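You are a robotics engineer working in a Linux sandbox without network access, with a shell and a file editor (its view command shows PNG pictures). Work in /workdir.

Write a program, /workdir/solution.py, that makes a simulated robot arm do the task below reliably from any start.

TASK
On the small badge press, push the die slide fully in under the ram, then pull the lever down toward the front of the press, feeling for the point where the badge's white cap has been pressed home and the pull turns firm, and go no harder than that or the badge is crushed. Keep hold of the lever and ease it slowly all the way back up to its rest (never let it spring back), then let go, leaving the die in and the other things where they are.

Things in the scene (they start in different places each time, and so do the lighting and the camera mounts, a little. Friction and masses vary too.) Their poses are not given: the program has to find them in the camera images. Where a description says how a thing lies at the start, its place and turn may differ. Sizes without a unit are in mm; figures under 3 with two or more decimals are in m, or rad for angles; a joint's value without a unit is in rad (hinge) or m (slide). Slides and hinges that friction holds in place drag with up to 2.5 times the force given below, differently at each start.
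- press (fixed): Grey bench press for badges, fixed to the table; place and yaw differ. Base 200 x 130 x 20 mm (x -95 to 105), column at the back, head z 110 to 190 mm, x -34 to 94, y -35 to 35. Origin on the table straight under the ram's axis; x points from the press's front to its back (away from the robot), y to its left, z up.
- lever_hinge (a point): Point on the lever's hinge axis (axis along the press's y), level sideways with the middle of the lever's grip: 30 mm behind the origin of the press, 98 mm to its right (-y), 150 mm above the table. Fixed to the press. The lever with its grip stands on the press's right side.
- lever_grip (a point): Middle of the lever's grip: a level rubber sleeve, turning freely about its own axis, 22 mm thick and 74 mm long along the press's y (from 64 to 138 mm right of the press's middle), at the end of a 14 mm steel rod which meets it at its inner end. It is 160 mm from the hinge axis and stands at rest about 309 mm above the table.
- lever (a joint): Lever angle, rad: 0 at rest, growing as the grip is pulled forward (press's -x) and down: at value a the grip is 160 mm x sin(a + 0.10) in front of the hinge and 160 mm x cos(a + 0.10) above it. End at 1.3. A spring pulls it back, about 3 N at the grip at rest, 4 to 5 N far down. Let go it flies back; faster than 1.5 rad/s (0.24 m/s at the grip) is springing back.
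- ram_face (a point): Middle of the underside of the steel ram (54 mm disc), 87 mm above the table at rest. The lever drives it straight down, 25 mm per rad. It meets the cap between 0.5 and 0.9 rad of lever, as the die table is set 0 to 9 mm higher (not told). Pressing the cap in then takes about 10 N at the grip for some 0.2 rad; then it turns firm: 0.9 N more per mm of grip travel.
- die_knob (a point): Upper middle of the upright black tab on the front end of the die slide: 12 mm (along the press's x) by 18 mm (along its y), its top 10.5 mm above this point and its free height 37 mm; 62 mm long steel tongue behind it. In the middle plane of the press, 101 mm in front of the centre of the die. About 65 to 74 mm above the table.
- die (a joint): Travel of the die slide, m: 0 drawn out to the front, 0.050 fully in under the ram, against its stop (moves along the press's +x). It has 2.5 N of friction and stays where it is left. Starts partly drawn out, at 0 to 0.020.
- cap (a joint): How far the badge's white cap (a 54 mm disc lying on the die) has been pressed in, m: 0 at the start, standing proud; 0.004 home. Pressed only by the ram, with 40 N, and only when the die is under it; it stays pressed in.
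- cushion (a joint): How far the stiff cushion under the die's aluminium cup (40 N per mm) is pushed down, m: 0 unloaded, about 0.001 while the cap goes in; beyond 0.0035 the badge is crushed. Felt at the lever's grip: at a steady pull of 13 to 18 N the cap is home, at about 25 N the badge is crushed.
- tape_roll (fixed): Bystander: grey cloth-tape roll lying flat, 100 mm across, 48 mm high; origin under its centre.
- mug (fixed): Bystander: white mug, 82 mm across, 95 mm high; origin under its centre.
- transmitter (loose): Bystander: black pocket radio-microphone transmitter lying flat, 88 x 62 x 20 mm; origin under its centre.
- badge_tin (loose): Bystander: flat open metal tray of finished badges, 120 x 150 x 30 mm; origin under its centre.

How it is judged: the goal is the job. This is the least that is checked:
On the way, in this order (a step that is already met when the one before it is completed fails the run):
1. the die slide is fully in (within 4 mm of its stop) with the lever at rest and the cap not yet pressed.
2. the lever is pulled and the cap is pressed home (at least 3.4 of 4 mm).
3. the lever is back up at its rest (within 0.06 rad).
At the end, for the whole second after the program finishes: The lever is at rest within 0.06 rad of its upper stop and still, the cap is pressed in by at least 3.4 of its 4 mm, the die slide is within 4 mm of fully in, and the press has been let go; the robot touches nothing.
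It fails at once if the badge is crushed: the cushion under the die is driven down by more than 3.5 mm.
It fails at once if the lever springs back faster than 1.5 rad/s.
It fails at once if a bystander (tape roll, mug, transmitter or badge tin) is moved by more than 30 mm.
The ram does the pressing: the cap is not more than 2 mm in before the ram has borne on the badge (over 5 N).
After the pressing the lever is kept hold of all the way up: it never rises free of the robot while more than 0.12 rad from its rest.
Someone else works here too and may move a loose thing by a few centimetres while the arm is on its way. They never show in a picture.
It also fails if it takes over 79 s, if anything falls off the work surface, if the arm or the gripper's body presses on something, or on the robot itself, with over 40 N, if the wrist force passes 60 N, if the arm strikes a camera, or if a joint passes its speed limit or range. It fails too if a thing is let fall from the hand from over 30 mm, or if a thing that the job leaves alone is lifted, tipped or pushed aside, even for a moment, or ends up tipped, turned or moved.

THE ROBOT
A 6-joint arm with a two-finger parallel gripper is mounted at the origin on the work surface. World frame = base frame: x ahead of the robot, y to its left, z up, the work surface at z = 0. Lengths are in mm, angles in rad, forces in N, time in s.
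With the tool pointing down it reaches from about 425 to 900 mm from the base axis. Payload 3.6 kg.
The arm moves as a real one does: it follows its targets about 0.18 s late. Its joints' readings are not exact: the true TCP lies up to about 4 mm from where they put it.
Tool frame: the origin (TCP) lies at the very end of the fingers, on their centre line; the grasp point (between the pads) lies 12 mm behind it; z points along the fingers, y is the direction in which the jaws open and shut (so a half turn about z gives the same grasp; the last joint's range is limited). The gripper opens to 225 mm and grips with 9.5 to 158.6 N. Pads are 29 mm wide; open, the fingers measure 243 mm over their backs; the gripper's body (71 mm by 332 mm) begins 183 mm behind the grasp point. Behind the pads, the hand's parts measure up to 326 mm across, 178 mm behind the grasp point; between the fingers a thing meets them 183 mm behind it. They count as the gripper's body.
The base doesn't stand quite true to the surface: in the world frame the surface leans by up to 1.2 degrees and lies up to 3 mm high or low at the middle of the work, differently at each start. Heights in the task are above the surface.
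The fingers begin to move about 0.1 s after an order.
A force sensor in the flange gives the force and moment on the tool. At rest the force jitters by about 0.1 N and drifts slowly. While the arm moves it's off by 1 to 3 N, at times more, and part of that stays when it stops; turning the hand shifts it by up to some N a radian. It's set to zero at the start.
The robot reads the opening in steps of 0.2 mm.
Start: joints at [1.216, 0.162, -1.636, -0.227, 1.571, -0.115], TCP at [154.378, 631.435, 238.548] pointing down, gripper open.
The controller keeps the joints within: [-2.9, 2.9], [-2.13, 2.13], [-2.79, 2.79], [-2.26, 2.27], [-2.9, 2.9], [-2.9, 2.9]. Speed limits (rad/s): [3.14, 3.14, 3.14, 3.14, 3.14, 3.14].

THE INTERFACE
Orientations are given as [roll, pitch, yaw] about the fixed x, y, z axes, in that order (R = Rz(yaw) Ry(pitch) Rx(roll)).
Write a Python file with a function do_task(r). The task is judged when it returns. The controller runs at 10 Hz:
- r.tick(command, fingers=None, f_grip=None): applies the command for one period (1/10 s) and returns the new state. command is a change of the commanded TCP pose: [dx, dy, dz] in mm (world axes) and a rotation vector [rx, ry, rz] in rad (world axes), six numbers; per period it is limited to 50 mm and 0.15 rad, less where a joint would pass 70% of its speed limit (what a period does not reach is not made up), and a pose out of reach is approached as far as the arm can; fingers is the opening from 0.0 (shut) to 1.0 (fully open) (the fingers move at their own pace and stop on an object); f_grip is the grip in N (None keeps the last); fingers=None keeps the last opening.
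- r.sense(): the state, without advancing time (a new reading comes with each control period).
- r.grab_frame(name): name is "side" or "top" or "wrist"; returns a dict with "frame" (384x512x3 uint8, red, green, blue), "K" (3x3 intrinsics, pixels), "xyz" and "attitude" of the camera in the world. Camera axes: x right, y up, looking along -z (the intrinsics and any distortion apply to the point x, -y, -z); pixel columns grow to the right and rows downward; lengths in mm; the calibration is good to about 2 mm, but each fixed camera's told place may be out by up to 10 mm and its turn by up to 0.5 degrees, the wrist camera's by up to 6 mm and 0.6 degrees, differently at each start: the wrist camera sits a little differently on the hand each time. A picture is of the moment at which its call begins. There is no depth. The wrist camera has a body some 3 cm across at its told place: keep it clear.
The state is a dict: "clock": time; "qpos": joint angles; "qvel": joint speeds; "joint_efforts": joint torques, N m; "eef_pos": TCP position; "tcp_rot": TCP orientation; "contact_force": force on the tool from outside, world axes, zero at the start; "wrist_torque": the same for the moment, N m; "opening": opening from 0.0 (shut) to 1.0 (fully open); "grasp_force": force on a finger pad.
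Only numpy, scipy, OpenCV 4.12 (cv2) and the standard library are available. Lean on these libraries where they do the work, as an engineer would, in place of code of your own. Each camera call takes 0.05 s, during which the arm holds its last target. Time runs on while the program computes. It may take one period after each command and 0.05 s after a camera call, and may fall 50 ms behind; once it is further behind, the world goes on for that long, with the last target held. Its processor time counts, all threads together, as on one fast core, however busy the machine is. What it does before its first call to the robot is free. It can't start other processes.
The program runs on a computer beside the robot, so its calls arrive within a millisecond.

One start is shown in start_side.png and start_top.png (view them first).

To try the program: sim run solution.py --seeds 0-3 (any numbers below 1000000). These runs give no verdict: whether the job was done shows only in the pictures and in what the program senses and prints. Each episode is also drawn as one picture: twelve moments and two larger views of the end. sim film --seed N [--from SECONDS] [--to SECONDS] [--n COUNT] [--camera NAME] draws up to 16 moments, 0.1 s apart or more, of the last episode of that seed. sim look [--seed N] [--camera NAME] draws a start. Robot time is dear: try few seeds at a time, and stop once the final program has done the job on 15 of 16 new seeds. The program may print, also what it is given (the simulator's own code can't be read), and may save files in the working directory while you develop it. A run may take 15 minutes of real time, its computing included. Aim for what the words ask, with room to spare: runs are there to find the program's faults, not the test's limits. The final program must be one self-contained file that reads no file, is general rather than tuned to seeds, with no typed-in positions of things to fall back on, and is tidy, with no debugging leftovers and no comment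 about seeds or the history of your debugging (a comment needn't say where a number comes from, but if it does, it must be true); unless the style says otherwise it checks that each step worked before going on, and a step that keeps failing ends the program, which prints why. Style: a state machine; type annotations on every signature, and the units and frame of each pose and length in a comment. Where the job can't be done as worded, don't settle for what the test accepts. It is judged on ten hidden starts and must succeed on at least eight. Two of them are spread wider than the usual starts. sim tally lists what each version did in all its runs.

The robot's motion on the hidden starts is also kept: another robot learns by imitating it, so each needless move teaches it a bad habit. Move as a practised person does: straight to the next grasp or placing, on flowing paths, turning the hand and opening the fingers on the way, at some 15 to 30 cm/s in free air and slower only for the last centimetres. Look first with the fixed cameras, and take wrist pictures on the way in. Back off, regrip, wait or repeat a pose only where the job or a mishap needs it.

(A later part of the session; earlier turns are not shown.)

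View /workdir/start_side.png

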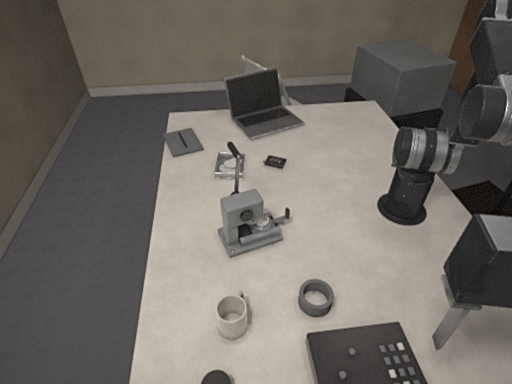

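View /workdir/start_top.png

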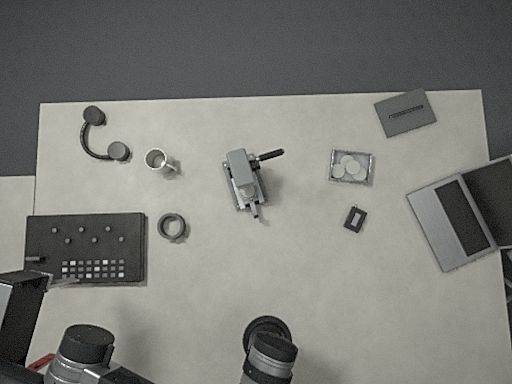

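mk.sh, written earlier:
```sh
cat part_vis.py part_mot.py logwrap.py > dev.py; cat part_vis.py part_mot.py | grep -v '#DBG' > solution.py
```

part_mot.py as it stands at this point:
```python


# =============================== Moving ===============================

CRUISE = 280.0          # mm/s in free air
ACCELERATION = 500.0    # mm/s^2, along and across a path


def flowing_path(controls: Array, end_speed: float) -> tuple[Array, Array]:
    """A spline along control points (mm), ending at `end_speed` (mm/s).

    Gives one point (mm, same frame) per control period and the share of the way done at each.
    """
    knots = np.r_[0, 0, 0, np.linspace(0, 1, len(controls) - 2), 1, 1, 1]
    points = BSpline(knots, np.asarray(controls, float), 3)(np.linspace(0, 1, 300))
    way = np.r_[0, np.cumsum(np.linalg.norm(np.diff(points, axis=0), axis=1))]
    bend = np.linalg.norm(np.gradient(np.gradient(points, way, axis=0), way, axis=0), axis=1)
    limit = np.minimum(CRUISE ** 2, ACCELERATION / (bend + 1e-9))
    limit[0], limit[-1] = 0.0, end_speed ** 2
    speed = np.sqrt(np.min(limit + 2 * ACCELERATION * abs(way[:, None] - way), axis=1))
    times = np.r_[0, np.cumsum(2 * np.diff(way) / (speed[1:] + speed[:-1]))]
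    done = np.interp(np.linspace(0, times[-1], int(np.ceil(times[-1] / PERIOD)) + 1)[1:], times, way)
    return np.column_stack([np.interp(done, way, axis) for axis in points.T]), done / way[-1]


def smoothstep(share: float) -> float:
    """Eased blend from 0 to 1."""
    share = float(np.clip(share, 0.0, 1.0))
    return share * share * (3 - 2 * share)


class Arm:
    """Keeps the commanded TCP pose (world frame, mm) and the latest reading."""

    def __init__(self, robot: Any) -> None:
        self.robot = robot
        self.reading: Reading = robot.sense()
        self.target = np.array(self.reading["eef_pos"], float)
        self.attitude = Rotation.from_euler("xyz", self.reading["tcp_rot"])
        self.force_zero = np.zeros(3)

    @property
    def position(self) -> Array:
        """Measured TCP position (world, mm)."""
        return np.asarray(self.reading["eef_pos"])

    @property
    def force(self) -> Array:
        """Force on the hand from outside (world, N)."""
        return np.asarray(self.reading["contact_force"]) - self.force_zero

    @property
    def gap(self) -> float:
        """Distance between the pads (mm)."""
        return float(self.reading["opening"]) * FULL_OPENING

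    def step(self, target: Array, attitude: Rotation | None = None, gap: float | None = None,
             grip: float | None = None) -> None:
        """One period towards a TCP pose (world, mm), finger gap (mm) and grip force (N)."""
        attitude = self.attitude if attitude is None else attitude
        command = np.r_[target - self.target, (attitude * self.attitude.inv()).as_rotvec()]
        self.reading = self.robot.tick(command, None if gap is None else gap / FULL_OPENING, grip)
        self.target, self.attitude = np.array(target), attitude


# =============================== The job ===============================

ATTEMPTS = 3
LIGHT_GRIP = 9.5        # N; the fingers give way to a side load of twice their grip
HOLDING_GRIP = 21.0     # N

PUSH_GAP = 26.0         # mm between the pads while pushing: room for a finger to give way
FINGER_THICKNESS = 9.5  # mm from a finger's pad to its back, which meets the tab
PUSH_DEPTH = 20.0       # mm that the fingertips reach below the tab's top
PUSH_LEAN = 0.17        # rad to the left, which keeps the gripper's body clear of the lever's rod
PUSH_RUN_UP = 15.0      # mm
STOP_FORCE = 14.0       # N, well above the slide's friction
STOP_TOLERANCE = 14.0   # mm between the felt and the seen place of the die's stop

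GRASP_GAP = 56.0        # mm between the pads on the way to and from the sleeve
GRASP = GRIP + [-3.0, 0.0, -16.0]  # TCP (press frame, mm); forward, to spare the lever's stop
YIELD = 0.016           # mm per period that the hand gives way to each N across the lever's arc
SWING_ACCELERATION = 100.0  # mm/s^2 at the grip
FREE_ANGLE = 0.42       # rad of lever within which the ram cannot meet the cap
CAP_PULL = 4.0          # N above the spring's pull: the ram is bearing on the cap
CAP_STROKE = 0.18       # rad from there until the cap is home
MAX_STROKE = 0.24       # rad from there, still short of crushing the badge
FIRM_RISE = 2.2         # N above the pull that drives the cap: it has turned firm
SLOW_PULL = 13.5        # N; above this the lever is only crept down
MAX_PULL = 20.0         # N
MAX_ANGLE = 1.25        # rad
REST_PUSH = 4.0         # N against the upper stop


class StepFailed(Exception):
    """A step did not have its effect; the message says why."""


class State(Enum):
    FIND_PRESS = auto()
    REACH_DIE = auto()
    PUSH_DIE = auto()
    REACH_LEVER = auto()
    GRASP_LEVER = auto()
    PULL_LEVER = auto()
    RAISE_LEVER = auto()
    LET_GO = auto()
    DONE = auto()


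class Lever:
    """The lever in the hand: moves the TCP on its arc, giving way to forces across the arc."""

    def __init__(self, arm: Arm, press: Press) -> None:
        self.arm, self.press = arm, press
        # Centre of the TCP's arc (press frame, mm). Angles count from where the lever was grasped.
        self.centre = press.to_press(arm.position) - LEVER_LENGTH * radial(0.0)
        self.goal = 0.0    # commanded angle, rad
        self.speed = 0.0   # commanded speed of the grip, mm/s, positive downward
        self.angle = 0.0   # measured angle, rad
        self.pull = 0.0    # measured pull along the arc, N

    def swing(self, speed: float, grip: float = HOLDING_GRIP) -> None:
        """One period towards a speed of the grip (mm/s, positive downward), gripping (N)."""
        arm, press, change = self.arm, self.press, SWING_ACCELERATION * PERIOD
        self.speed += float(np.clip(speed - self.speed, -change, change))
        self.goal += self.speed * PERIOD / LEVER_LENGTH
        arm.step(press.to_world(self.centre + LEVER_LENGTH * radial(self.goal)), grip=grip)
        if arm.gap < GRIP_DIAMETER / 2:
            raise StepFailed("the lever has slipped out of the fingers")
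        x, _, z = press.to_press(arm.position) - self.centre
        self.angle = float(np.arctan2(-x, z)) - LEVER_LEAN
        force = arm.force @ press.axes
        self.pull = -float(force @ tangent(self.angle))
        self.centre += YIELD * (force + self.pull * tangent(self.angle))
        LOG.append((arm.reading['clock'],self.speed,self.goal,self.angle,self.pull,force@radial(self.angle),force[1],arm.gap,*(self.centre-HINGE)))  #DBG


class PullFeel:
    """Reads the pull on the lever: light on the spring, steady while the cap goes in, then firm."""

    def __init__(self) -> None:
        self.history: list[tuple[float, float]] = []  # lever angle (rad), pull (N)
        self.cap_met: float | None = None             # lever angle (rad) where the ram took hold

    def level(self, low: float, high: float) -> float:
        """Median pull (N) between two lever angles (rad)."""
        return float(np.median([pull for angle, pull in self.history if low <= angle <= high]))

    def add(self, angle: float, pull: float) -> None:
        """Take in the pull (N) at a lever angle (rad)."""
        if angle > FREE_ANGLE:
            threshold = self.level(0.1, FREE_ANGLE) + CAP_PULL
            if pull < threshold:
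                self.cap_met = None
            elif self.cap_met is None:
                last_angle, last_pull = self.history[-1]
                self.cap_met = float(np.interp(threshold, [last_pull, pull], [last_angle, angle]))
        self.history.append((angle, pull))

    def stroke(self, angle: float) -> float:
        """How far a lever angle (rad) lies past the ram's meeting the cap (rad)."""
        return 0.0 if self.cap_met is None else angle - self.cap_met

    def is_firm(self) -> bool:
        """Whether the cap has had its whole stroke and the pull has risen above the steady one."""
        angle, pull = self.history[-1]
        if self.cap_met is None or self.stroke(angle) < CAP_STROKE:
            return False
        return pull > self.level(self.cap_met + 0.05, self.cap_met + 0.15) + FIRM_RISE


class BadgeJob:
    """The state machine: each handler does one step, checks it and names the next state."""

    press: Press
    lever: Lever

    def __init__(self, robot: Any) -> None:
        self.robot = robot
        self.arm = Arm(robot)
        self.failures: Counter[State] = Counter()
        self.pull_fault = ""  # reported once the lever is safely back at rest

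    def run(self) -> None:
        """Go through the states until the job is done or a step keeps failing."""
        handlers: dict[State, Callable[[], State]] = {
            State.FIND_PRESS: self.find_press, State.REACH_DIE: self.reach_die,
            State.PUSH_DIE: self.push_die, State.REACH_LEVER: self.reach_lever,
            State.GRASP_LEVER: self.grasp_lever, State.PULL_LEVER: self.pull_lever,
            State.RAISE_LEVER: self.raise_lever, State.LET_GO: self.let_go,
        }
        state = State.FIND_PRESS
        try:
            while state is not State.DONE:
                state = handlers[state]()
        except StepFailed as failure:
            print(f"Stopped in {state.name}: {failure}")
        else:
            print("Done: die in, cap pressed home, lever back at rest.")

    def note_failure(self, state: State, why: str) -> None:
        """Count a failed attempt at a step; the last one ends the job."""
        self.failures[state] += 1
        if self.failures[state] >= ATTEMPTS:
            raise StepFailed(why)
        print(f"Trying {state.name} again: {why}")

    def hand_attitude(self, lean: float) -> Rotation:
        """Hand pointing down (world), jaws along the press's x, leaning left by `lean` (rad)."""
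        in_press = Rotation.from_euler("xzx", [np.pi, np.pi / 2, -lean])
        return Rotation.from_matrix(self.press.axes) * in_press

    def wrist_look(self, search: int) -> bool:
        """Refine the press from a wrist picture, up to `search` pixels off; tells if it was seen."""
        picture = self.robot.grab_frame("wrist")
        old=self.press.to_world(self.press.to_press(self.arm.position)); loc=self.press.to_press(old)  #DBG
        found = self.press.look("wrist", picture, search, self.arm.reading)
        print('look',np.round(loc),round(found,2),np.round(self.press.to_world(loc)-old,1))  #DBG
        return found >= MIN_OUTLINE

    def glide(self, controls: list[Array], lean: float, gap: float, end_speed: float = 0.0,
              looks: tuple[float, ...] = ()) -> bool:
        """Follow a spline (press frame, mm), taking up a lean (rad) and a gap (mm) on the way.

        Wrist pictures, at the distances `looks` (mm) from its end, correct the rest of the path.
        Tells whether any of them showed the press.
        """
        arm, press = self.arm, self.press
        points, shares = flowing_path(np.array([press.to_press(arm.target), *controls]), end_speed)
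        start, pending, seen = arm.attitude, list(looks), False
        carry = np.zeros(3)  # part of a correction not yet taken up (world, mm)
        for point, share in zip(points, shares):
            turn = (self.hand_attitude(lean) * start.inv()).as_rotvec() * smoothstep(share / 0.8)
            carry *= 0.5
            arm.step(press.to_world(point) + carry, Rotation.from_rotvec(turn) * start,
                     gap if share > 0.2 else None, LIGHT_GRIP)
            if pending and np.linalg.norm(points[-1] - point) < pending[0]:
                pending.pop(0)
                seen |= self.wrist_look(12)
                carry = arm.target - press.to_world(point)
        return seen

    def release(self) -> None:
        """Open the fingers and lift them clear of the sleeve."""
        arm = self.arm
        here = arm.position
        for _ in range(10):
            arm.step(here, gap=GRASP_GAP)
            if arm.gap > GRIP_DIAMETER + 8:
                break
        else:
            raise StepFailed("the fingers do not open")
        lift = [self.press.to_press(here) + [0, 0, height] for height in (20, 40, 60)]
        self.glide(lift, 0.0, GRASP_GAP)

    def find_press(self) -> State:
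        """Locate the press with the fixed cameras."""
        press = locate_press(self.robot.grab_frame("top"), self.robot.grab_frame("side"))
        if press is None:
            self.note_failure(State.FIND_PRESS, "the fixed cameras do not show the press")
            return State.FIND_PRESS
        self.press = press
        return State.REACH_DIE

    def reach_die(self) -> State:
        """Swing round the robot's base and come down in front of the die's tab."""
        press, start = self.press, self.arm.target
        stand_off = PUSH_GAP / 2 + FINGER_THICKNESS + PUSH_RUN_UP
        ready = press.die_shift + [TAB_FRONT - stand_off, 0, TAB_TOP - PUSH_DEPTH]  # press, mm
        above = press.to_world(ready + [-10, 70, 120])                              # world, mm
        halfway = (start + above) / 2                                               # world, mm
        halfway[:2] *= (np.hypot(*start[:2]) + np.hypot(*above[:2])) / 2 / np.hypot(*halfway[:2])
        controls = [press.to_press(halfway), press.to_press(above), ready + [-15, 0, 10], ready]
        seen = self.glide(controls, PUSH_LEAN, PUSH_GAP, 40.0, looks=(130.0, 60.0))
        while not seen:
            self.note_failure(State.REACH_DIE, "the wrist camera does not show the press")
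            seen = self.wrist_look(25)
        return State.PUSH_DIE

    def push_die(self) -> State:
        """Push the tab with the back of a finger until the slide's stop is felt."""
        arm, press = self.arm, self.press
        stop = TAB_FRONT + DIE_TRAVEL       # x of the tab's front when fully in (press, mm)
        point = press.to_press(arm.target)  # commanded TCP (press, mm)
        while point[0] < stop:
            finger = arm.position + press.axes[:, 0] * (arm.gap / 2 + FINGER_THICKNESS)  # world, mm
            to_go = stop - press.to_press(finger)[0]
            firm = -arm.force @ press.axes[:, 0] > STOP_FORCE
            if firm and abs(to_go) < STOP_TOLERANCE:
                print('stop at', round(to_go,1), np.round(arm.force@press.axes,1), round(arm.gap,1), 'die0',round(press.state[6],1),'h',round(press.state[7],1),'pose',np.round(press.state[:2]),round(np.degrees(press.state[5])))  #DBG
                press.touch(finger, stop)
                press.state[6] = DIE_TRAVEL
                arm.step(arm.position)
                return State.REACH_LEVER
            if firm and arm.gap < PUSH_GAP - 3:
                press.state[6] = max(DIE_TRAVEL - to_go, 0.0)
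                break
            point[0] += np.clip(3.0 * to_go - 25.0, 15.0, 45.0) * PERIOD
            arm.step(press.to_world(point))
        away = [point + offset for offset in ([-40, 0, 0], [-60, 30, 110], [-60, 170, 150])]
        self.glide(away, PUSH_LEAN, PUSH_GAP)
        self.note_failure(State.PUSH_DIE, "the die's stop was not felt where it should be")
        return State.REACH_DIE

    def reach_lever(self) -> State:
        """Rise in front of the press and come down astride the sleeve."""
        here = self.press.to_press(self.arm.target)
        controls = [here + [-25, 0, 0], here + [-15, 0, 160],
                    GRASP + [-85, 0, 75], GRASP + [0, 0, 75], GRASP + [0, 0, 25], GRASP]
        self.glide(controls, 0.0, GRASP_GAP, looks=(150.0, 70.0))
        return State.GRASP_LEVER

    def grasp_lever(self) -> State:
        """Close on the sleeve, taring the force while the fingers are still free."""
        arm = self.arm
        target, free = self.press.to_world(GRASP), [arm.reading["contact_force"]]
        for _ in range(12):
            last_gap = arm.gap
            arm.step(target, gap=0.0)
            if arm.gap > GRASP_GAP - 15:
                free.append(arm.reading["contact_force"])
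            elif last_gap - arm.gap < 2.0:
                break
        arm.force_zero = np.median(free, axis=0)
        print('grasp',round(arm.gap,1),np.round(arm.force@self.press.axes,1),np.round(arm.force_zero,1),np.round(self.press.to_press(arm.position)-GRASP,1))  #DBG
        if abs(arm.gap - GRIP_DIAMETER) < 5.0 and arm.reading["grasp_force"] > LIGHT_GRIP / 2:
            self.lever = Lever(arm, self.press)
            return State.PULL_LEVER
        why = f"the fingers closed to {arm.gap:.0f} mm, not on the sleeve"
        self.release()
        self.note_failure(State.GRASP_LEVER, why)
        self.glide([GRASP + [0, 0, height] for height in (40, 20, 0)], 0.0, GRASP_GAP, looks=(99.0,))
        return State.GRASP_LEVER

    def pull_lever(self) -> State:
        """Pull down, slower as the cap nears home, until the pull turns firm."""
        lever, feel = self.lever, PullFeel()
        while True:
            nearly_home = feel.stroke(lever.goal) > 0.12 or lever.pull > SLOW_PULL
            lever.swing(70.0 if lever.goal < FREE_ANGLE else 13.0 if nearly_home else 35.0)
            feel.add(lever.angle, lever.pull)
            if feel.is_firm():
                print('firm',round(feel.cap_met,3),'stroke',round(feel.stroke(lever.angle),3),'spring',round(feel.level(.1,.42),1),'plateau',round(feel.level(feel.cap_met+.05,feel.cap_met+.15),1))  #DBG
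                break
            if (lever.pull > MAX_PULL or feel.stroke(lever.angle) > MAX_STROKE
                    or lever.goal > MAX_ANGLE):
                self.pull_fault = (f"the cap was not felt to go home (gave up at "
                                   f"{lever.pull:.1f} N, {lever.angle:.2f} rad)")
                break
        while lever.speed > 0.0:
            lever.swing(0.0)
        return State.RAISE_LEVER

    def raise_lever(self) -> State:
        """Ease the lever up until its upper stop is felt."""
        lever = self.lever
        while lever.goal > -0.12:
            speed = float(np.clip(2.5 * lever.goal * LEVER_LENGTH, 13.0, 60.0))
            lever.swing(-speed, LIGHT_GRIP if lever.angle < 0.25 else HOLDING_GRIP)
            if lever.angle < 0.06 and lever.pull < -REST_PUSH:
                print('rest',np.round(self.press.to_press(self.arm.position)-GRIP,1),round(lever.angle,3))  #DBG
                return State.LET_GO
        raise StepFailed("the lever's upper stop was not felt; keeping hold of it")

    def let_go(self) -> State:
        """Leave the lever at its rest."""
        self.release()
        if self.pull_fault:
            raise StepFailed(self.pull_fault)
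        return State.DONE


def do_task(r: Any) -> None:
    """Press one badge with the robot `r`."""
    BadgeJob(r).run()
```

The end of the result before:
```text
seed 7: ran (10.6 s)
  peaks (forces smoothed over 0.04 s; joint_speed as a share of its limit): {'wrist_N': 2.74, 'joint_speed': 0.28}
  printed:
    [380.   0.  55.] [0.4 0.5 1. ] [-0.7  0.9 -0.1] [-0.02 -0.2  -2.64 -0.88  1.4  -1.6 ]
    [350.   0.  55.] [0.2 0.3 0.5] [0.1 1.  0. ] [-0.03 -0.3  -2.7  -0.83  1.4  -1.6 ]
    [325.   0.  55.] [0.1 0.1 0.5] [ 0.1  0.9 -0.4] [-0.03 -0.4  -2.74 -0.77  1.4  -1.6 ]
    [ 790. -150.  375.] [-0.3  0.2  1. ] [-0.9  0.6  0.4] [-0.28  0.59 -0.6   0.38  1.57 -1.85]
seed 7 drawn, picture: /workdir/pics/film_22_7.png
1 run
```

```bash
cd /workdir; python3 - <<'E'
s=open('part_mot.py').read()
s=s.replace("STOP_TOLERANCE = 14.0","STOP_TOLERANCE = 12.0")
s=s.replace('''            if feel.is_firm():
''','''            if feel.is_firm():
                print(f"Firm at {lever.pull:.1f} N, {lever.angle:.2f} rad, "
                      f"{feel.stroke(lever.angle):.2f} rad after meeting the cap.")
''')
open('part_mot.py','w').write(s)
E
sh mk.sh; (cat dev.py; cat <<'E'
_pd=BadgeJob.push_die;_gl=BadgeJob.grasp_lever
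def pd(self):
    if not self.failures[State.PUSH_DIE]:
        d=self.press.axes[:,0]*18;self.press.state[:3]+=d;x=_pd(self);self.press.state[:3]-=d;self.press.state[6]+=18;return x
    return _pd(self)
def gl(self):
    if not self.failures[State.GRASP_LEVER]:
        GRASP[2]+=45;self.glide([GRASP-[0,0,h] for h in(30,15,0)],0,GRASP_GAP)
        rel=self.release
        def r2(): rel();GRASP[2]-=45;self.release=rel
        self.release=r2
    return _gl(self)
BadgeJob.push_die=pd;BadgeJob.grasp_lever=gl
E
) > fault.py; sim run fault.py --seeds 5; sim run dev.py --seeds 6-11
```

```text
seed 5: ran (26.19 s, 0.24 s of it while the program computed)
  peaks (forces smoothed over 0.04 s; joint_speed as a share of its limit): {'wrist_N': 32.44, 'joint_speed': 0.24}
  printed:
    fixed 0.87
    look [-254.  104.  153.] 0.87 [-0.2  3.9 -1.8]
    look [-226.   58.  129.] 0.85 [0.7 0.4 0.1]
    Trying PUSH_DIE again: the die's stop was not felt where it should be
    look [-168.  112.  182.] 0.72 [-0.9 -0.2  1. ]
    look [-160.   54.  133.] 0.77 [0.5 0.1 0.1]
    stop at 1.9 [-19.2  -4.   15.7] 24.1 die0 48.5 h -1.8 pose [642.  11.] -22
    look [-129.  -22.  211.] 0.73 [ 0.7  0.4 -0.4]
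    look [ -24. -100.  363.] 0.78 [ 1.7 -1.8 -0.7]
    grasp 0.4 [-0.3 -0.  -1.1] [ 0.6 -0.   1.1] [-0.   0.3  0.4]
    Trying GRASP_LEVER again: the fingers closed to 0 mm, not on the sleeve
    look [  11. -100.  397.] 0.75 [ 0.1  0.1 -0. ]
    grasp 21.6 [2.8 0.5 0.4] [ 0.2 -0.  -0.5] [0.3 0.1 0.7]
    Firm at 14.5 N, 0.95 rad, 0.20 rad after meeting the cap.
    firm 0.742 stroke 0.203 spring 4.1 plateau 11.8
    rest [ -0.4   0.  -15.4] -0.007
    Done: die in, cap pressed home, lever back at rest.
    log 4012
    maxpull 15.8 maxang 0.957 rad -33..11 lat 11 maxgap 21.6
seed 5 drawn, picture: /workdir/pics/film_23_5.png
1 run
seed 6: ran (18.3 s, 0.3 s of it while the program computed)
  peaks (forces smoothed over 0.04 s; joint_speed as a share of its limit): {'wrist_N': 25.26, 'joint_speed': 0.34}
  printed:
    fixed 0.85
    look [-189.  122.  148.] 0.69 [1.  4.2 0.8]
    look [-192.   66.  126.] 0.7 [ 0.6 -0.   0.2]
    stop at 3.4 [-21.5   2.4  11.5] 24.7 die0 11.6 h 3.2 pose [583. -14.] 11
    look [-128.  -21.  213.] 0.78 [-0.1  0.7 -0.2]
    look [ -23. -101.  363.] 0.84 [ 1.5 -0.3  0.2]
    grasp 21.6 [ 2.  -0.8  4.3] [-2.2  0.3 -0.2] [ 0.8 -0.1  1.5]
    Firm at 13.3 N, 0.86 rad, 0.21 rad after meeting the cap.
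    firm 0.652 stroke 0.207 spring 3.4 plateau 11.1
    rest [  0.8  -0.3 -14.2] -0.013
    Done: die in, cap pressed home, lever back at rest.
    log 4452
    maxpull 14.7 maxang 0.871 rad -25..22 lat 14 maxgap 21.6
seed 7: ran (19.52 s, 0.23 s of it while the program computed)
  peaks (forces smoothed over 0.04 s; joint_speed as a share of its limit): {'wrist_N': 26.77, 'joint_speed': 0.22}
  printed:
    fixed 0.85
    look [-244.   98.  156.] 0.85 [-3.7  1.3 -0.1]
    look [-211.   58.  128.] 0.77 [-0.4 -0.   0.3]
    stop at 0.7 [-19.9  -4.2  11. ] 25.7 die0 16.7 h -0.3 pose [644.  96.] -21
    look [-131.  -21.  212.] 0.75 [-0.3 -1.9 -0.1]
    look [-25. -99. 363.] 0.72 [ 0.9 -1.6 -1.4]
    grasp 21.6 [ 1.9 -0.1  3.4] [ 0.3  0.2 -0.6] [0.6 0.4 1.4]
    Firm at 15.3 N, 1.13 rad, 0.22 rad after meeting the cap.
    firm 0.908 stroke 0.218 spring 3.6 plateau 12.5
    rest [ -1.4   0.5 -14.3] 0.005
    Done: die in, cap pressed home, lever back at rest.
    log 3720
    maxpull 17.1 maxang 1.139 rad -27..24 lat 8 maxgap 21.6
seed 8: ran (19.12 s, 0.23 s of it while the program computed)
  peaks (forces smoothed over 0.04 s; joint_speed as a share of its limit): {'wrist_N': 30.03, 'joint_speed': 0.29}
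  printed:
    fixed 0.86
    look [-223.  119.  153.] 0.9 [-0.6  5.3  1.1]
    look [-211.   63.  130.] 0.91 [0.5 0.5 0.2]
    stop at 0.5 [-17.7   0.6   8.8] 23.8 die0 2.3 h 1.5 pose [682.  67.] 3
    look [-129.  -23.  214.] 0.8 [0.4 1.9 0.5]
    look [ -24. -101.  363.] 0.75 [ 0.9  0.1 -1. ]
    grasp 21.6 [ 1.7 -1.5  3.7] [ 1.8 -0.4 -0.6] [ 0.7 -0.1  1.5]
    Firm at 14.4 N, 0.96 rad, 0.21 rad after meeting the cap.
    firm 0.749 stroke 0.211 spring 3.8 plateau 11.7
    rest [ -0.6  -0.2 -14.3] -0.001
    Done: die in, cap pressed home, lever back at rest.
    log 4320
    maxpull 15.5 maxang 0.972 rad -29..26 lat 15 maxgap 21.6
seed 9: ran (17.7 s, 0.2 s of it while the program computed)
  peaks (forces smoothed over 0.04 s; joint_speed as a share of its limit): {'wrist_N': 30.05, 'joint_speed': 0.28}
  printed:
    fixed 0.77
    look [-228.  139.  162.] 0.79 [-2.9 -1.2  0. ]
    look [-211.   66.  130.] 0.85 [-0.4  1.1  0.8]
    stop at 5.8 [-19.8   1.9   9.6] 23.8 die0 0.8 h 3.0 pose [655.  65.] 2
    look [-130.  -23.  214.] 0.79 [ 0.7 -1.  -0.5]
    look [ -25. -101.  363.] 0.82 [0.3 0.  0.2]
    grasp 21.6 [ 1.8 -0.9  2.8] [-0.   0.7 -0.8] [ 0.7 -0.   1.4]
    Firm at 13.7 N, 0.81 rad, 0.21 rad after meeting the cap.
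    firm 0.603 stroke 0.205 spring 3.2 plateau 11.4
    rest [ -1.9  -0.1 -14.5] 0.005
    Done: die in, cap pressed home, lever back at rest.
    log 4218
    maxpull 14.9 maxang 0.820 rad -28..25 lat 15 maxgap 21.6
seed 10: ran (18.31 s, 0.21 s of it while the program computed)
  peaks (forces smoothed over 0.04 s; joint_speed as a share of its limit): {'wrist_N': 26.07, 'joint_speed': 0.28}
  printed:
    fixed 0.81
    look [-217.  117.  154.] 0.77 [-4.6 -2.   0.1]
    look [-204.   67.  128.] 0.78 [ 0.1 -0.4 -0.2]
    stop at -1.3 [-19.7   0.4  16.6] 24.7 die0 8.0 h 3.0 pose [588.  70.] 0
    look [-128.  -23.  215.] 0.79 [ 0.3 -1.2 -0.1]
    look [ -23. -101.  363.] 0.78 [ 1.  -0.4 -0.5]
    grasp 21.6 [ 2.2 -2.2  4. ] [-0.4 -0.6 -0.1] [ 0.8 -0.1  1.6]
    Firm at 13.8 N, 0.86 rad, 0.21 rad after meeting the cap.
    firm 0.646 stroke 0.21 spring 3.2 plateau 11.2
    rest [  0.6  -0.2 -14.1] -0.014
    Done: die in, cap pressed home, lever back at rest.
    log 4463
    maxpull 14.9 maxang 0.868 rad -20..22 lat 16 maxgap 21.6
seed 11: ran (19.26 s, 0.16 s of it while the program computed)
  peaks (forces smoothed over 0.04 s; joint_speed as a share of its limit): {'wrist_N': 24.66, 'joint_speed': 0.22}
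  printed:
    fixed 0.89
    look [-254.   85.  154.] 0.87 [-1.2 -4.6 -1.3]
    look [-219.   54.  127.] 0.89 [-0.5  0.2 -0.4]
    stop at 5.7 [-20.6  -7.9   9.9] 25.1 die0 17.7 h -1.5 pose [609. -34.] -40
    look [-130.  -23.  211.] 0.84 [1.4 1.5 0.2]
    look [-25. -99. 362.] 0.82 [ 0.6 -0.6  0.9]
    grasp 21.6 [ 2.  -1.5  3.3] [-1.   0.4  0.1] [0.5 0.4 1.4]
    Firm at 14.9 N, 1.10 rad, 0.22 rad after meeting the cap.
    firm 0.881 stroke 0.217 spring 3.5 plateau 12.0
    rest [ -1.    0.5 -14.4] 0.005
    Done: die in, cap pressed home, lever back at rest.
    log 3850
    maxpull 16.1 maxang 1.110 rad -25..19 lat 6 maxgap 21.6
seed 6 drawn, picture: /workdir/pics/film_29_6.png
seed 7 drawn, picture: /workdir/pics/film_29_7.png
seed 8 drawn, picture: /workdir/pics/film_29_8.png
seed 9 drawn, picture: /workdir/pics/film_29_9.png
seed 10 drawn, picture: /workdir/pics/film_29_10.png
seed 11 drawn, picture: /workdir/pics/film_29_11.png
6 run
```

```bash
cd /workdir; awk 'length>100{print FILENAME": "FNR}' solution.py; grep -n "DBG\|LOG\|seed" solution.py; cat solution.py
```

```text
solution.py: 190
solution.py: 269
solution.py: 316
solution.py: 508
solution.py: 622
"""Press a badge: push the die in, pull the lever until it turns firm, ease it back, let go.

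Units: mm, rad, N, s; pixels where named so. Frames: "world" is the robot's base frame;
"press" has its origin on the table under the ram, x to the back, y to the left, z up.
"""
from __future__ import annotations

from collections import Counter
from dataclasses import dataclass
from enum import Enum, auto
from itertools import product
from typing import Any, Callable

import cv2
import numpy as np
from scipy.interpolate import BSpline
from scipy.spatial.transform import Rotation

Array = np.ndarray
Picture = dict[str, Any]  # as given by grab_frame; camera pose in the world (mm, rad)
Reading = dict[str, Any]  # as given by tick and sense; world frame (mm, rad, N)

# ---- The press (press frame, mm and rad) ----
HINGE = np.array([30.0, -101.0, 150.0])  # on the hinge axis, level with the sleeve's middle
LEVER_LENGTH = 160.0
LEVER_LEAN = 0.10       # forward lean of the lever at rest
GRIP_DIAMETER = 22.0
DIE_TRAVEL = 50.0
TAB_FRONT = -157.0      # x of the tab's front face with the die drawn fully out
TAB_TOP = 75.5          # z of the tab's top with the die table at its lowest

# ---- The robot ----
PERIOD = 0.1            # s
FULL_OPENING = 225.0    # mm


def radial(angle: float) -> Array:
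    """Unit vector from hinge to grip (press frame) at a lever angle (rad)."""
    return np.array([-np.sin(angle + LEVER_LEAN), 0.0, np.cos(angle + LEVER_LEAN)])


def tangent(angle: float) -> Array:
    """Unit vector along which the grip is pulled (press frame) at a lever angle (rad)."""
    return radial(angle + np.pi / 2)


GRIP = HINGE + LEVER_LENGTH * radial(0.0)  # middle of the sleeve at rest (press frame, mm)


# =============================== Seeing ===============================

@dataclass(frozen=True)
class Box:
    """A part of the press that looks darker than what lies behind it (press frame, mm)."""
    low: tuple[float, float, float]
    high: tuple[float, float, float]
    rounding: float        # radius of its edges
    spacing: float         # distance between the points sampled along its outline
    on_die: bool = False   # moves with the die slide


BASE = Box((-95, -65, 0), (105, 65, 20), 2, 10)
HEAD = Box((-34, -35, 110), (94, 35, 190), 7, 8)
SLEEVE = Box((GRIP[0] - 11, -138, GRIP[2] - 11), (GRIP[0] + 11, -64, GRIP[2] + 11), 10, 4)
TAB = Box((TAB_FRONT, -9, TAB_TOP - 37), (TAB_FRONT + 12, 9, TAB_TOP), 1, 3, True)
COLUMN = Box((55, -35, 20), (94, 35, 110), 0, 0)
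RAILS = Box((-92, -48, 20), (58, 48, 45), 0, 0)
CAP_CENTRE = np.array([-DIE_TRAVEL, 0.0, 65.0])  # die drawn out, die table at its lowest
CAP_RADIUS = 27.0
HAND_ROW = 292          # wrist pictures show the hand itself below this pixel row
MIN_OUTLINE = 0.5       # share of the outline that a picture must show to be believed


def box_outline(box: Box, eye: Array) -> tuple[Array, Array]:
    """Silhouette points (mm) and their outward normals seen from `eye` (mm); press frame."""
    ends = np.array([box.low, box.high]) + box.rounding * np.array([[1], [-1]])
    points, normals = [np.empty((0, 3))], [np.empty((0, 3))]
    for axis, i, j in product(range(3), (0, 1), (0, 1)):
        a, b = (axis + 1) % 3, (axis + 2) % 3
        count = int((ends[1, axis] - ends[0, axis]) / box.spacing)
        edge = np.empty((count, 3))
        edge[:, axis] = np.linspace(*ends[:, axis], 2 * count + 1)[1::2]
        edge[:, a], edge[:, b] = ends[i, a], ends[j, b]
        normal = np.zeros(3)
        normal[a], normal[b] = eye[b] - ends[j, b], ends[i, a] - eye[a]
        normal *= np.sign(normal[a]) * (2 * i - 1) / np.linalg.norm(normal)
        if normal[b] * (2 * j - 1) > 0:
            points.append(edge + box.rounding * normal)
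            normals.append(np.tile(normal, (count, 1)))
    return np.vstack(points), np.vstack(normals)


def hidden(points: Array, eye: Array, low: Array, high: Array) -> Array:
    """Which points are seen from `eye` through the box low..high (all mm, one frame)."""
    rays = points - eye + 1e-9
    t = np.stack([(np.asarray(low) - eye) / rays, (np.asarray(high) - eye) / rays])
    return t.min(0).max(1) < np.minimum(t.max(0).min(1), 1.0)


def project(points: Array, picture: Picture, mount: Array) -> Array:
    """Pixels of world points (mm); `mount` holds the camera's shift (mm) and turn (rad) in
    its own axes and its radial distortion."""
    turn = Rotation.from_euler("xyz", picture["attitude"]).as_matrix()
    seen = ((points - picture["xyz"]) @ turn - mount[:3]) @ cv2.Rodrigues(mount[3:6])[0]
    flat, k = seen[..., :2] / seen[..., 2:], np.asarray(picture["K"])
    flat *= 1 + mount[6] * np.minimum(np.sum(flat ** 2, axis=-1, keepdims=True), 1.0)
    return flat * [-k[0, 0], k[1, 1]] + k[:2, 2]


def log_grey(picture: Picture) -> Array:
    """Log brightness, in which an edge's contrast depends little on the lighting."""
    grey = cv2.cvtColor(picture["frame"], cv2.COLOR_RGB2GRAY).astype(np.float32)
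    return np.log(cv2.GaussianBlur(grey, (0, 0), 0.7) + 15)


def sample(image: Array, pixels: Array) -> Array:
    """Interpolated image values at an (n, m, 2) array of pixels."""
    return cv2.remap(image, pixels.astype(np.float32), None, cv2.INTER_LINEAR,
                     borderMode=cv2.BORDER_REPLICATE)


def contrast(image: Array, pixels: Array, normals: Array) -> Array:
    """Rise of the image along unit normals (n, 2) at pixels (n, m, 2)."""
    return sample(image, pixels + normals[:, None]) - sample(image, pixels - normals[:, None])


class Press:
    """Kalman estimate of the press and of the camera mounts, from the press's outlines.

    State: origin (world, mm) 0:3; roll, pitch, yaw (world, rad) 3:6; die travel (mm) 6;
    rise of the die table (mm) 7; then a correction (mm, rad) for each camera's mount.
    """
    MOUNTS = {"top": slice(8, 15), "side": slice(15, 22), "wrist": slice(22, 29)}
    TOUCH_NOISE = 1.2     # mm
    EDGE_NOISE = 1.5      # pixels
    EDGE_CONTRAST = 0.06  # least step in log brightness that counts as an edge

    def __init__(self, grip: Array, yaw: float) -> None:
        """Start from the sleeve's middle (world x and y, mm) and the press's yaw (rad)."""
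        origin = grip - Rotation.from_euler("z", yaw).apply(GRIP)[:2]
        self.state = np.r_[origin, 0, 0, 0, yaw, 10, 4.5, np.zeros(21)]
        fixed, wrist = [5] * 3 + [0.005] * 3 + [0.03], [3] * 3 + [0.006] * 3 + [0.05]
        self.spread = np.r_[40, 40, 3, 0.01, 0.01, 0.2, 8, 3, fixed, fixed, wrist]
        self.information = np.diag(self.spread ** -2.0)

    @property
    def axes(self) -> Array:
        """Rotation matrix from the press frame to the world."""
        return Rotation.from_euler("xyz", self.state[3:6]).as_matrix()

    @property
    def die_shift(self) -> Array:
        """Offset of the die from drawn out and lowest (press frame, mm)."""
        return np.array([self.state[6], 0.0, self.state[7]])

    def to_world(self, points: Array) -> Array:
        """Press frame to world (mm)."""
        return np.asarray(points) @ self.axes.T + self.state[:3]

    def to_press(self, points: Array) -> Array:
        """World to press frame (mm)."""
        return (np.asarray(points) - self.state[:3]) @ self.axes

    def pixels(self, points: Array, on_die: Array, camera: str, picture: Picture) -> Array:
        """Pixels of model points (press frame, mm), some of which ride on the die."""
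        world = self.to_world(points + on_die[:, None] * self.die_shift)
        return project(world, picture, self.state[self.MOUNTS[camera]])

    def outline(self, camera: str, picture: Picture,
                hand: Reading | None = None) -> tuple[Array, Array, Array]:
        """Visible outline: points (press frame, mm), die flags, dark-to-light image normals."""
        eye = self.to_press(picture["xyz"])
        turn = np.linspace(0, 2 * np.pi, 36, endpoint=False)
        ring = np.c_[np.cos(turn), np.sin(turn), np.zeros_like(turn)]
        parts = [(None, True, CAP_CENTRE + CAP_RADIUS * ring, -ring)]
        parts += [(box, box.on_die, *box_outline(box, eye - box.on_die * self.die_shift))
                  for box in (BASE, HEAD, SLEEVE, TAB)]
        rows = []
        for box, on_die, points, normals in parts:
            placed = points + on_die * self.die_shift
            shown = np.ones(len(points), bool)
            for other in (HEAD, COLUMN, RAILS, SLEEVE):
                if other is not box:
                    shown &= ~hidden(placed, eye, other.low, other.high)
            rows.append(np.c_[points, normals, np.full(len(points), on_die)][shown])
        points, normals, on_die = np.hsplit(np.vstack(rows), [3, 6])
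        on_die = on_die[:, 0]
        pixels = self.pixels(points, on_die, camera, picture)
        across = self.pixels(points + normals, on_die, camera, picture) - pixels
        shown = np.all((pixels > 4) & (pixels < np.array(picture["frame"].shape[1::-1]) - 4), axis=1)
        if hand is not None:
            shown &= pixels[:, 1] < HAND_ROW
            shown &= ~behind_fingers(self.to_world(points + on_die[:, None] * self.die_shift),
                                     picture["xyz"], hand)
        across /= np.linalg.norm(across, axis=1, keepdims=True)
        return points[shown], on_die[shown], across[shown]

    def update(self, misfit: Callable[[], Array], prior: Array) -> Array:
        """One Gauss-Newton step on weighted misfits and the prior; gives the new information."""
        state, residual = self.state, misfit()
        jacobian = np.empty((len(residual), len(state)))
        for i, nudge in enumerate(np.diag(self.spread * 1e-3)):
            self.state = state + nudge
            jacobian[:, i] = (misfit() - residual) / nudge[i]
        information = self.information + jacobian.T @ jacobian
        self.state = state - np.linalg.solve(
            information, jacobian.T @ residual + self.information @ (state - prior))
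        return information

    def look(self, camera: str, picture: Picture, search: int,
             hand: Reading | None = None) -> float:
        """Fit the outline, up to `search` pixels off; gives the share of it that was found.

        A picture in which too little is found leaves the estimate as it was.
        """
        image, prior = log_grey(picture), self.state
        points, on_die, normals = self.outline(camera, picture, hand)
        if len(points) < 40:
            return 0.0
        shift, _ = best_shift(image, self.pixels(points, on_die, camera, picture), normals, search)
        for reach in (4.0, 3.0, 2.0, 1.5):
            steps = np.arange(-reach, reach + 0.1, 0.25)
            start = self.pixels(points, on_die, camera, picture) + shift
            rise = contrast(image, start[:, None] + steps[:, None] * normals[:, None], normals)
            offset = steps[(rise * np.exp(-0.3 * (steps / reach) ** 2)).argmax(1)]
            found = (rise.max(1) > self.EDGE_CONTRAST) & (abs(offset) < reach)
            weight = found / np.hypot(1, 2 * offset / reach) / self.EDGE_NOISE
            edge, shift = start + offset[:, None] * normals, 0.0
            information = self.update(lambda: weight * np.sum(
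                (self.pixels(points, on_die, camera, picture) - edge) * normals, axis=1), prior)
        if found.mean() < MIN_OUTLINE:
            self.state = prior
        else:
            self.information = information
        return float(found.mean())

    def touch(self, point: Array, x: float) -> None:
        """Take in that a world point (mm) was felt to lie at `x` in the press frame (mm)."""
        self.information = self.update(
            lambda: (self.to_press(point)[:1] - x) / self.TOUCH_NOISE, self.state)


def behind_fingers(points: Array, eye: Array, hand: Reading) -> Array:
    """Which world points (mm) the fingers hide from the wrist camera at `eye` (world, mm)."""
    turn = Rotation.from_euler("xyz", hand["tcp_rot"]).as_matrix()
    points, eye = (points - hand["eef_pos"]) @ turn, (eye - hand["eef_pos"]) @ turn
    gap = hand["opening"] * FULL_OPENING / 2
    return (hidden(points, eye, (-20, gap - 6, -200), (20, gap + 18, 4))
            | hidden(points, eye, (-20, -gap - 18, -200), (20, -gap + 6, 4)))


def best_shift(image: Array, pixels: Array, normals: Array, search: int) -> tuple[Array, float]:
    """The shift (pixels) that lays an outline best on the image's edges, and its score."""
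    shifts = np.mgrid[-search:search + 1, -search:search + 1].reshape(2, -1).T
    score = np.clip(contrast(image, pixels[:, None] + shifts, normals), -0.05, 0.25).mean(0)
    return shifts[score.argmax()], float(score.max())


def sleeve_candidates(top: Picture, count: int = 4) -> list[tuple[Array, float]]:
    """Dark bars of the sleeve's size at its height: (world x and y in mm, press yaw in rad)."""
    cell = 4.0
    x, y = np.meshgrid(np.arange(350, 1000, cell), np.arange(-650, 550, cell))
    plane = np.dstack([x, y, np.full_like(x, GRIP[2])])
    image = sample(log_grey(top), project(plane, top, np.zeros(7)))
    dx, dy = np.meshgrid(*[np.arange(-14, 15) * cell] * 2)
    yaws, scores = np.radians(np.arange(-80, 81, 10)), []
    for yaw in yaws:
        u, v = dx * np.cos(yaw) + dy * np.sin(yaw), dy * np.cos(yaw) - dx * np.sin(yaw)
        bar, *around = [cv2.filter2D(image, -1, (mask / mask.sum()).astype(np.float32)) for mask in (
            (abs(v) < 35) & (abs(u) < 8), (abs(v) < 35) & (abs(u - 19) < 5),
            (abs(v) < 35) & (abs(u + 19) < 5), (abs(v + 50) < 6) & (abs(u) < 12))]
        scores.append(np.min(around, axis=0) - bar)
    best, best_yaw, found = np.max(scores, axis=0), yaws[np.argmax(scores, axis=0)], []
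    for _ in range(count):
        column, row = cv2.minMaxLoc(best)[3]
        found.append((plane[row, column, :2], float(best_yaw[row, column])))
        cv2.circle(best, (column, row), 10, float(best.min()), -1)
    return found


def locate_press(top: Picture, side: Picture) -> Press | None:
    """The press, if its outline is found in both fixed cameras' pictures."""
    image = log_grey(top)

    def match(press: Press) -> float:
        points, on_die, normals = press.outline("top", top)
        if len(points) < 40:
            return 0.0
        return best_shift(image, press.pixels(points, on_die, "top", top), normals, 3)[1]

    press = max((Press(grip, yaw + turn) for grip, yaw in sleeve_candidates(top)
                 for turn in np.radians([-10, -5, 0, 5, 10])), key=match)
    found = min(press.look("top", top, 3), press.look("side", side, 10))
    return press if found >= MIN_OUTLINE else None


# =============================== Moving ===============================

CRUISE = 280.0          # mm/s in free air
ACCELERATION = 500.0    # mm/s^2, along and across a path


def flowing_path(controls: Array, end_speed: float) -> tuple[Array, Array]:
    """A spline along control points (mm), ending at `end_speed` (mm/s).
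< truncated lines 310-360 >
... (attitude * self.attitude.inv()).as_rotvec()]
        self.reading = self.robot.tick(command, None if gap is None else gap / FULL_OPENING, grip)
        self.target, self.attitude = np.array(target), attitude


# =============================== The job ===============================

ATTEMPTS = 3
LIGHT_GRIP = 9.5        # N; the fingers give way to a side load of twice their grip
HOLDING_GRIP = 21.0     # N

PUSH_GAP = 26.0         # mm between the pads while pushing: room for a finger to give way
FINGER_THICKNESS = 9.5  # mm from a finger's pad to its back, which meets the tab
PUSH_DEPTH = 20.0       # mm that the fingertips reach below the tab's top
PUSH_LEAN = 0.17        # rad to the left, which keeps the gripper's body clear of the lever's rod
PUSH_RUN_UP = 15.0      # mm
STOP_FORCE = 14.0       # N, well above the slide's friction
STOP_TOLERANCE = 12.0   # mm between the felt and the seen place of the die's stop

GRASP_GAP = 56.0        # mm between the pads on the way to and from the sleeve
GRASP = GRIP + [-3.0, 0.0, -16.0]  # TCP (press frame, mm); forward, to spare the lever's stop
YIELD = 0.016           # mm per period that the hand gives way to each N across the lever's arc
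SWING_ACCELERATION = 100.0  # mm/s^2 at the grip
FREE_ANGLE = 0.42       # rad of lever within which the ram cannot meet the cap
CAP_PULL = 4.0          # N above the spring's pull: the ram is bearing on the cap
CAP_STROKE = 0.18       # rad from there until the cap is home
MAX_STROKE = 0.24       # rad from there, still short of crushing the badge
FIRM_RISE = 2.2         # N above the pull that drives the cap: it has turned firm
SLOW_PULL = 13.5        # N; above this the lever is only crept down
MAX_PULL = 20.0         # N
MAX_ANGLE = 1.25        # rad
REST_PUSH = 4.0         # N against the upper stop


class StepFailed(Exception):
    """A step did not have its effect; the message says why."""


class State(Enum):
    FIND_PRESS = auto()
    REACH_DIE = auto()
    PUSH_DIE = auto()
    REACH_LEVER = auto()
    GRASP_LEVER = auto()
    PULL_LEVER = auto()
    RAISE_LEVER = auto()
    LET_GO = auto()
    DONE = auto()


class Lever:
    """The lever in the hand: moves the TCP on its arc, giving way to forces across the arc."""

    def __init__(self, arm: Arm, press: Press) -> None:
        self.arm, self.press = arm, press
        # Centre of the TCP's arc (press frame, mm). Angles count from where the lever was grasped.
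        self.centre = press.to_press(arm.position) - LEVER_LENGTH * radial(0.0)
        self.goal = 0.0    # commanded angle, rad
        self.speed = 0.0   # commanded speed of the grip, mm/s, positive downward
        self.angle = 0.0   # measured angle, rad
        self.pull = 0.0    # measured pull along the arc, N

    def swing(self, speed: float, grip: float = HOLDING_GRIP) -> None:
        """One period towards a speed of the grip (mm/s, positive downward), gripping (N)."""
        arm, press, change = self.arm, self.press, SWING_ACCELERATION * PERIOD
        self.speed += float(np.clip(speed - self.speed, -change, change))
        self.goal += self.speed * PERIOD / LEVER_LENGTH
        arm.step(press.to_world(self.centre + LEVER_LENGTH * radial(self.goal)), grip=grip)
        if arm.gap < GRIP_DIAMETER / 2:
            raise StepFailed("the lever has slipped out of the fingers")
        x, _, z = press.to_press(arm.position) - self.centre
        self.angle = float(np.arctan2(-x, z)) - LEVER_LEAN
        force = arm.force @ press.axes
        self.pull = -float(force @ tangent(self.angle))
        self.centre += YIELD * (force + self.pull * tangent(self.angle))


class PullFeel:
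    """Reads the pull on the lever: light on the spring, steady while the cap goes in, then firm."""

    def __init__(self) -> None:
        self.history: list[tuple[float, float]] = []  # lever angle (rad), pull (N)
        self.cap_met: float | None = None             # lever angle (rad) where the ram took hold

    def level(self, low: float, high: float) -> float:
        """Median pull (N) between two lever angles (rad)."""
        return float(np.median([pull for angle, pull in self.history if low <= angle <= high]))

    def add(self, angle: float, pull: float) -> None:
        """Take in the pull (N) at a lever angle (rad)."""
        if angle > FREE_ANGLE:
            threshold = self.level(0.1, FREE_ANGLE) + CAP_PULL
            if pull < threshold:
                self.cap_met = None
            elif self.cap_met is None:
                last_angle, last_pull = self.history[-1]
                self.cap_met = float(np.interp(threshold, [last_pull, pull], [last_angle, angle]))
        self.history.append((angle, pull))

    def stroke(self, angle: float) -> float:
        """How far a lever angle (rad) lies past the ram's meeting the cap (rad)."""
        return 0.0 if self.cap_met is None else angle - self.cap_met

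    def is_firm(self) -> bool:
        """Whether the cap has had its whole stroke and the pull has risen above the steady one."""
        angle, pull = self.history[-1]
        if self.cap_met is None or self.stroke(angle) < CAP_STROKE:
            return False
        return pull > self.level(self.cap_met + 0.05, self.cap_met + 0.15) + FIRM_RISE


class BadgeJob:
    """The state machine: each handler does one step, checks it and names the next state."""

    press: Press
    lever: Lever

    def __init__(self, robot: Any) -> None:
        self.robot = robot
        self.arm = Arm(robot)
        self.failures: Counter[State] = Counter()
        self.pull_fault = ""  # reported once the lever is safely back at rest

    def run(self) -> None:
        """Go through the states until the job is done or a step keeps failing."""
        handlers: dict[State, Callable[[], State]] = {
            State.FIND_PRESS: self.find_press, State.REACH_DIE: self.reach_die,
            State.PUSH_DIE: self.push_die, State.REACH_LEVER: self.reach_lever,
            State.GRASP_LEVER: self.grasp_lever, State.PULL_LEVER: self.pull_lever,
            State.RAISE_LEVER: self.raise_lever, State.LET_GO: self.let_go,
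        }
        state = State.FIND_PRESS
        try:
            while state is not State.DONE:
                state = handlers[state]()
        except StepFailed as failure:
            print(f"Stopped in {state.name}: {failure}")
        else:
            print("Done: die in, cap pressed home, lever back at rest.")

    def note_failure(self, state: State, why: str) -> None:
        """Count a failed attempt at a step; the last one ends the job."""
        self.failures[state] += 1
        if self.failures[state] >= ATTEMPTS:
            raise StepFailed(why)
        print(f"Trying {state.name} again: {why}")

    def hand_attitude(self, lean: float) -> Rotation:
        """Hand pointing down (world), jaws along the press's x, leaning left by `lean` (rad)."""
        in_press = Rotation.from_euler("xzx", [np.pi, np.pi / 2, -lean])
        return Rotation.from_matrix(self.press.axes) * in_press

    def wrist_look(self, search: int) -> bool:
        """Refine the press from a wrist picture, up to `search` pixels off; tells if it was seen."""
        picture = self.robot.grab_frame("wrist")
        found = self.press.look("wrist", picture, search, self.arm.reading)
        return found >= MIN_OUTLINE

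    def glide(self, controls: list[Array], lean: float, gap: float, end_speed: float = 0.0,
              looks: tuple[float, ...] = ()) -> bool:
        """Follow a spline (press frame, mm), taking up a lean (rad) and a gap (mm) on the way.

        Wrist pictures, at the distances `looks` (mm) from its end, correct the rest of the path.
        Tells whether any of them showed the press.
        """
        arm, press = self.arm, self.press
        points, shares = flowing_path(np.array([press.to_press(arm.target), *controls]), end_speed)
        start, pending, seen = arm.attitude, list(looks), False
        carry = np.zeros(3)  # part of a correction not yet taken up (world, mm)
        for point, share in zip(points, shares):
            turn = (self.hand_attitude(lean) * start.inv()).as_rotvec() * smoothstep(share / 0.8)
            carry *= 0.5
            arm.step(press.to_world(point) + carry, Rotation.from_rotvec(turn) * start,
                     gap if share > 0.2 else None, LIGHT_GRIP)
            if pending and np.linalg.norm(points[-1] - point) < pending[0]:
                pending.pop(0)
                seen |= self.wrist_look(12)
                carry = arm.target - press.to_world(point)
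        return seen

    def release(self) -> None:
        """Open the fingers and lift them clear of the sleeve."""
        arm = self.arm
        here = arm.position
        for _ in range(10):
            arm.step(here, gap=GRASP_GAP)
            if arm.gap > GRIP_DIAMETER + 8:
                break
        else:
            raise StepFailed("the fingers do not open")
        lift = [self.press.to_press(here) + [0, 0, height] for height in (20, 40, 60)]
        self.glide(lift, 0.0, GRASP_GAP)

    def find_press(self) -> State:
        """Locate the press with the fixed cameras."""
        press = locate_press(self.robot.grab_frame("top"), self.robot.grab_frame("side"))
        if press is None:
            self.note_failure(State.FIND_PRESS, "the fixed cameras do not show the press")
            return State.FIND_PRESS
        self.press = press
        return State.REACH_DIE

    def reach_die(self) -> State:
        """Swing round the robot's base and come down in front of the die's tab."""
        press, start = self.press, self.arm.target
        stand_off = PUSH_GAP / 2 + FINGER_THICKNESS + PUSH_RUN_UP
        ready = press.die_shift + [TAB_FRONT - stand_off, 0, TAB_TOP - PUSH_DEPTH]  # press, mm
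        above = press.to_world(ready + [-10, 70, 120])                              # world, mm
        halfway = (start + above) / 2                                               # world, mm
        halfway[:2] *= (np.hypot(*start[:2]) + np.hypot(*above[:2])) / 2 / np.hypot(*halfway[:2])
        controls = [press.to_press(halfway), press.to_press(above), ready + [-15, 0, 10], ready]
        seen = self.glide(controls, PUSH_LEAN, PUSH_GAP, 40.0, looks=(130.0, 60.0))
        while not seen:
            self.note_failure(State.REACH_DIE, "the wrist camera does not show the press")
            seen = self.wrist_look(25)
        return State.PUSH_DIE

    def push_die(self) -> State:
        """Push the tab with the back of a finger until the slide's stop is felt."""
        arm, press = self.arm, self.press
        stop = TAB_FRONT + DIE_TRAVEL       # x of the tab's front when fully in (press, mm)
        point = press.to_press(arm.target)  # commanded TCP (press, mm)
        while point[0] < stop:
            finger = arm.position + press.axes[:, 0] * (arm.gap / 2 + FINGER_THICKNESS)  # world, mm
            to_go = stop - press.to_press(finger)[0]
            firm = -arm.force @ press.axes[:, 0] > STOP_FORCE
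            if firm and abs(to_go) < STOP_TOLERANCE:
                press.touch(finger, stop)
                press.state[6] = DIE_TRAVEL
                arm.step(arm.position)
                return State.REACH_LEVER
            if firm and arm.gap < PUSH_GAP - 3:
                press.state[6] = max(DIE_TRAVEL - to_go, 0.0)
                break
            point[0] += np.clip(3.0 * to_go - 25.0, 15.0, 45.0) * PERIOD
            arm.step(press.to_world(point))
        away = [point + offset for offset in ([-40, 0, 0], [-60, 30, 110], [-60, 170, 150])]
        self.glide(away, PUSH_LEAN, PUSH_GAP)
        self.note_failure(State.PUSH_DIE, "the die's stop was not felt where it should be")
        return State.REACH_DIE

    def reach_lever(self) -> State:
        """Rise in front of the press and come down astride the sleeve."""
        here = self.press.to_press(self.arm.target)
        controls = [here + [-25, 0, 0], here + [-15, 0, 160],
                    GRASP + [-85, 0, 75], GRASP + [0, 0, 75], GRASP + [0, 0, 25], GRASP]
        self.glide(controls, 0.0, GRASP_GAP, looks=(150.0, 70.0))
        return State.GRASP_LEVER

    def grasp_lever(self) -> State:
        """Close on the sleeve, taring the force while the fingers are still free."""
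        arm = self.arm
        target, free = self.press.to_world(GRASP), [arm.reading["contact_force"]]
        for _ in range(12):
            last_gap = arm.gap
            arm.step(target, gap=0.0)
            if arm.gap > GRASP_GAP - 15:
                free.append(arm.reading["contact_force"])
            elif last_gap - arm.gap < 2.0:
                break
        arm.force_zero = np.median(free, axis=0)
        if abs(arm.gap - GRIP_DIAMETER) < 5.0 and arm.reading["grasp_force"] > LIGHT_GRIP / 2:
            self.lever = Lever(arm, self.press)
            return State.PULL_LEVER
        why = f"the fingers closed to {arm.gap:.0f} mm, not on the sleeve"
        self.release()
        self.note_failure(State.GRASP_LEVER, why)
        self.glide([GRASP + [0, 0, height] for height in (40, 20, 0)], 0.0, GRASP_GAP, looks=(99.0,))
        return State.GRASP_LEVER

    def pull_lever(self) -> State:
        """Pull down, slower as the cap nears home, until the pull turns firm."""
        lever, feel = self.lever, PullFeel()
        while True:
            nearly_home = feel.stroke(lever.goal) > 0.12 or lever.pull > SLOW_PULL
            lever.swing(70.0 if lever.goal < FREE_ANGLE else 13.0 if nearly_home else 35.0)
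            feel.add(lever.angle, lever.pull)
            if feel.is_firm():
                print(f"Firm at {lever.pull:.1f} N, {lever.angle:.2f} rad, "
                      f"{feel.stroke(lever.angle):.2f} rad after meeting the cap.")
                break
            if (lever.pull > MAX_PULL or feel.stroke(lever.angle) > MAX_STROKE
                    or lever.goal > MAX_ANGLE):
                self.pull_fault = (f"the cap was not felt to go home (gave up at "
                                   f"{lever.pull:.1f} N, {lever.angle:.2f} rad)")
                break
        while lever.speed > 0.0:
            lever.swing(0.0)
        return State.RAISE_LEVER

    def raise_lever(self) -> State:
        """Ease the lever up until its upper stop is felt."""
        lever = self.lever
        while lever.goal > -0.12:
            speed = float(np.clip(2.5 * lever.goal * LEVER_LENGTH, 13.0, 60.0))
            lever.swing(-speed, LIGHT_GRIP if lever.angle < 0.25 else HOLDING_GRIP)
            if lever.angle < 0.06 and lever.pull < -REST_PUSH:
                return State.LET_GO
        raise StepFailed("the lever's upper stop was not felt; keeping hold of it")

    def let_go(self) -> State:
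        """Leave the lever at its rest."""
        self.release()
        if self.pull_fault:
            raise StepFailed(self.pull_fault)
        return State.DONE


def do_task(r: Any) -> None:
    """Press one badge with the robot `r`."""
    BadgeJob(r).run()
```

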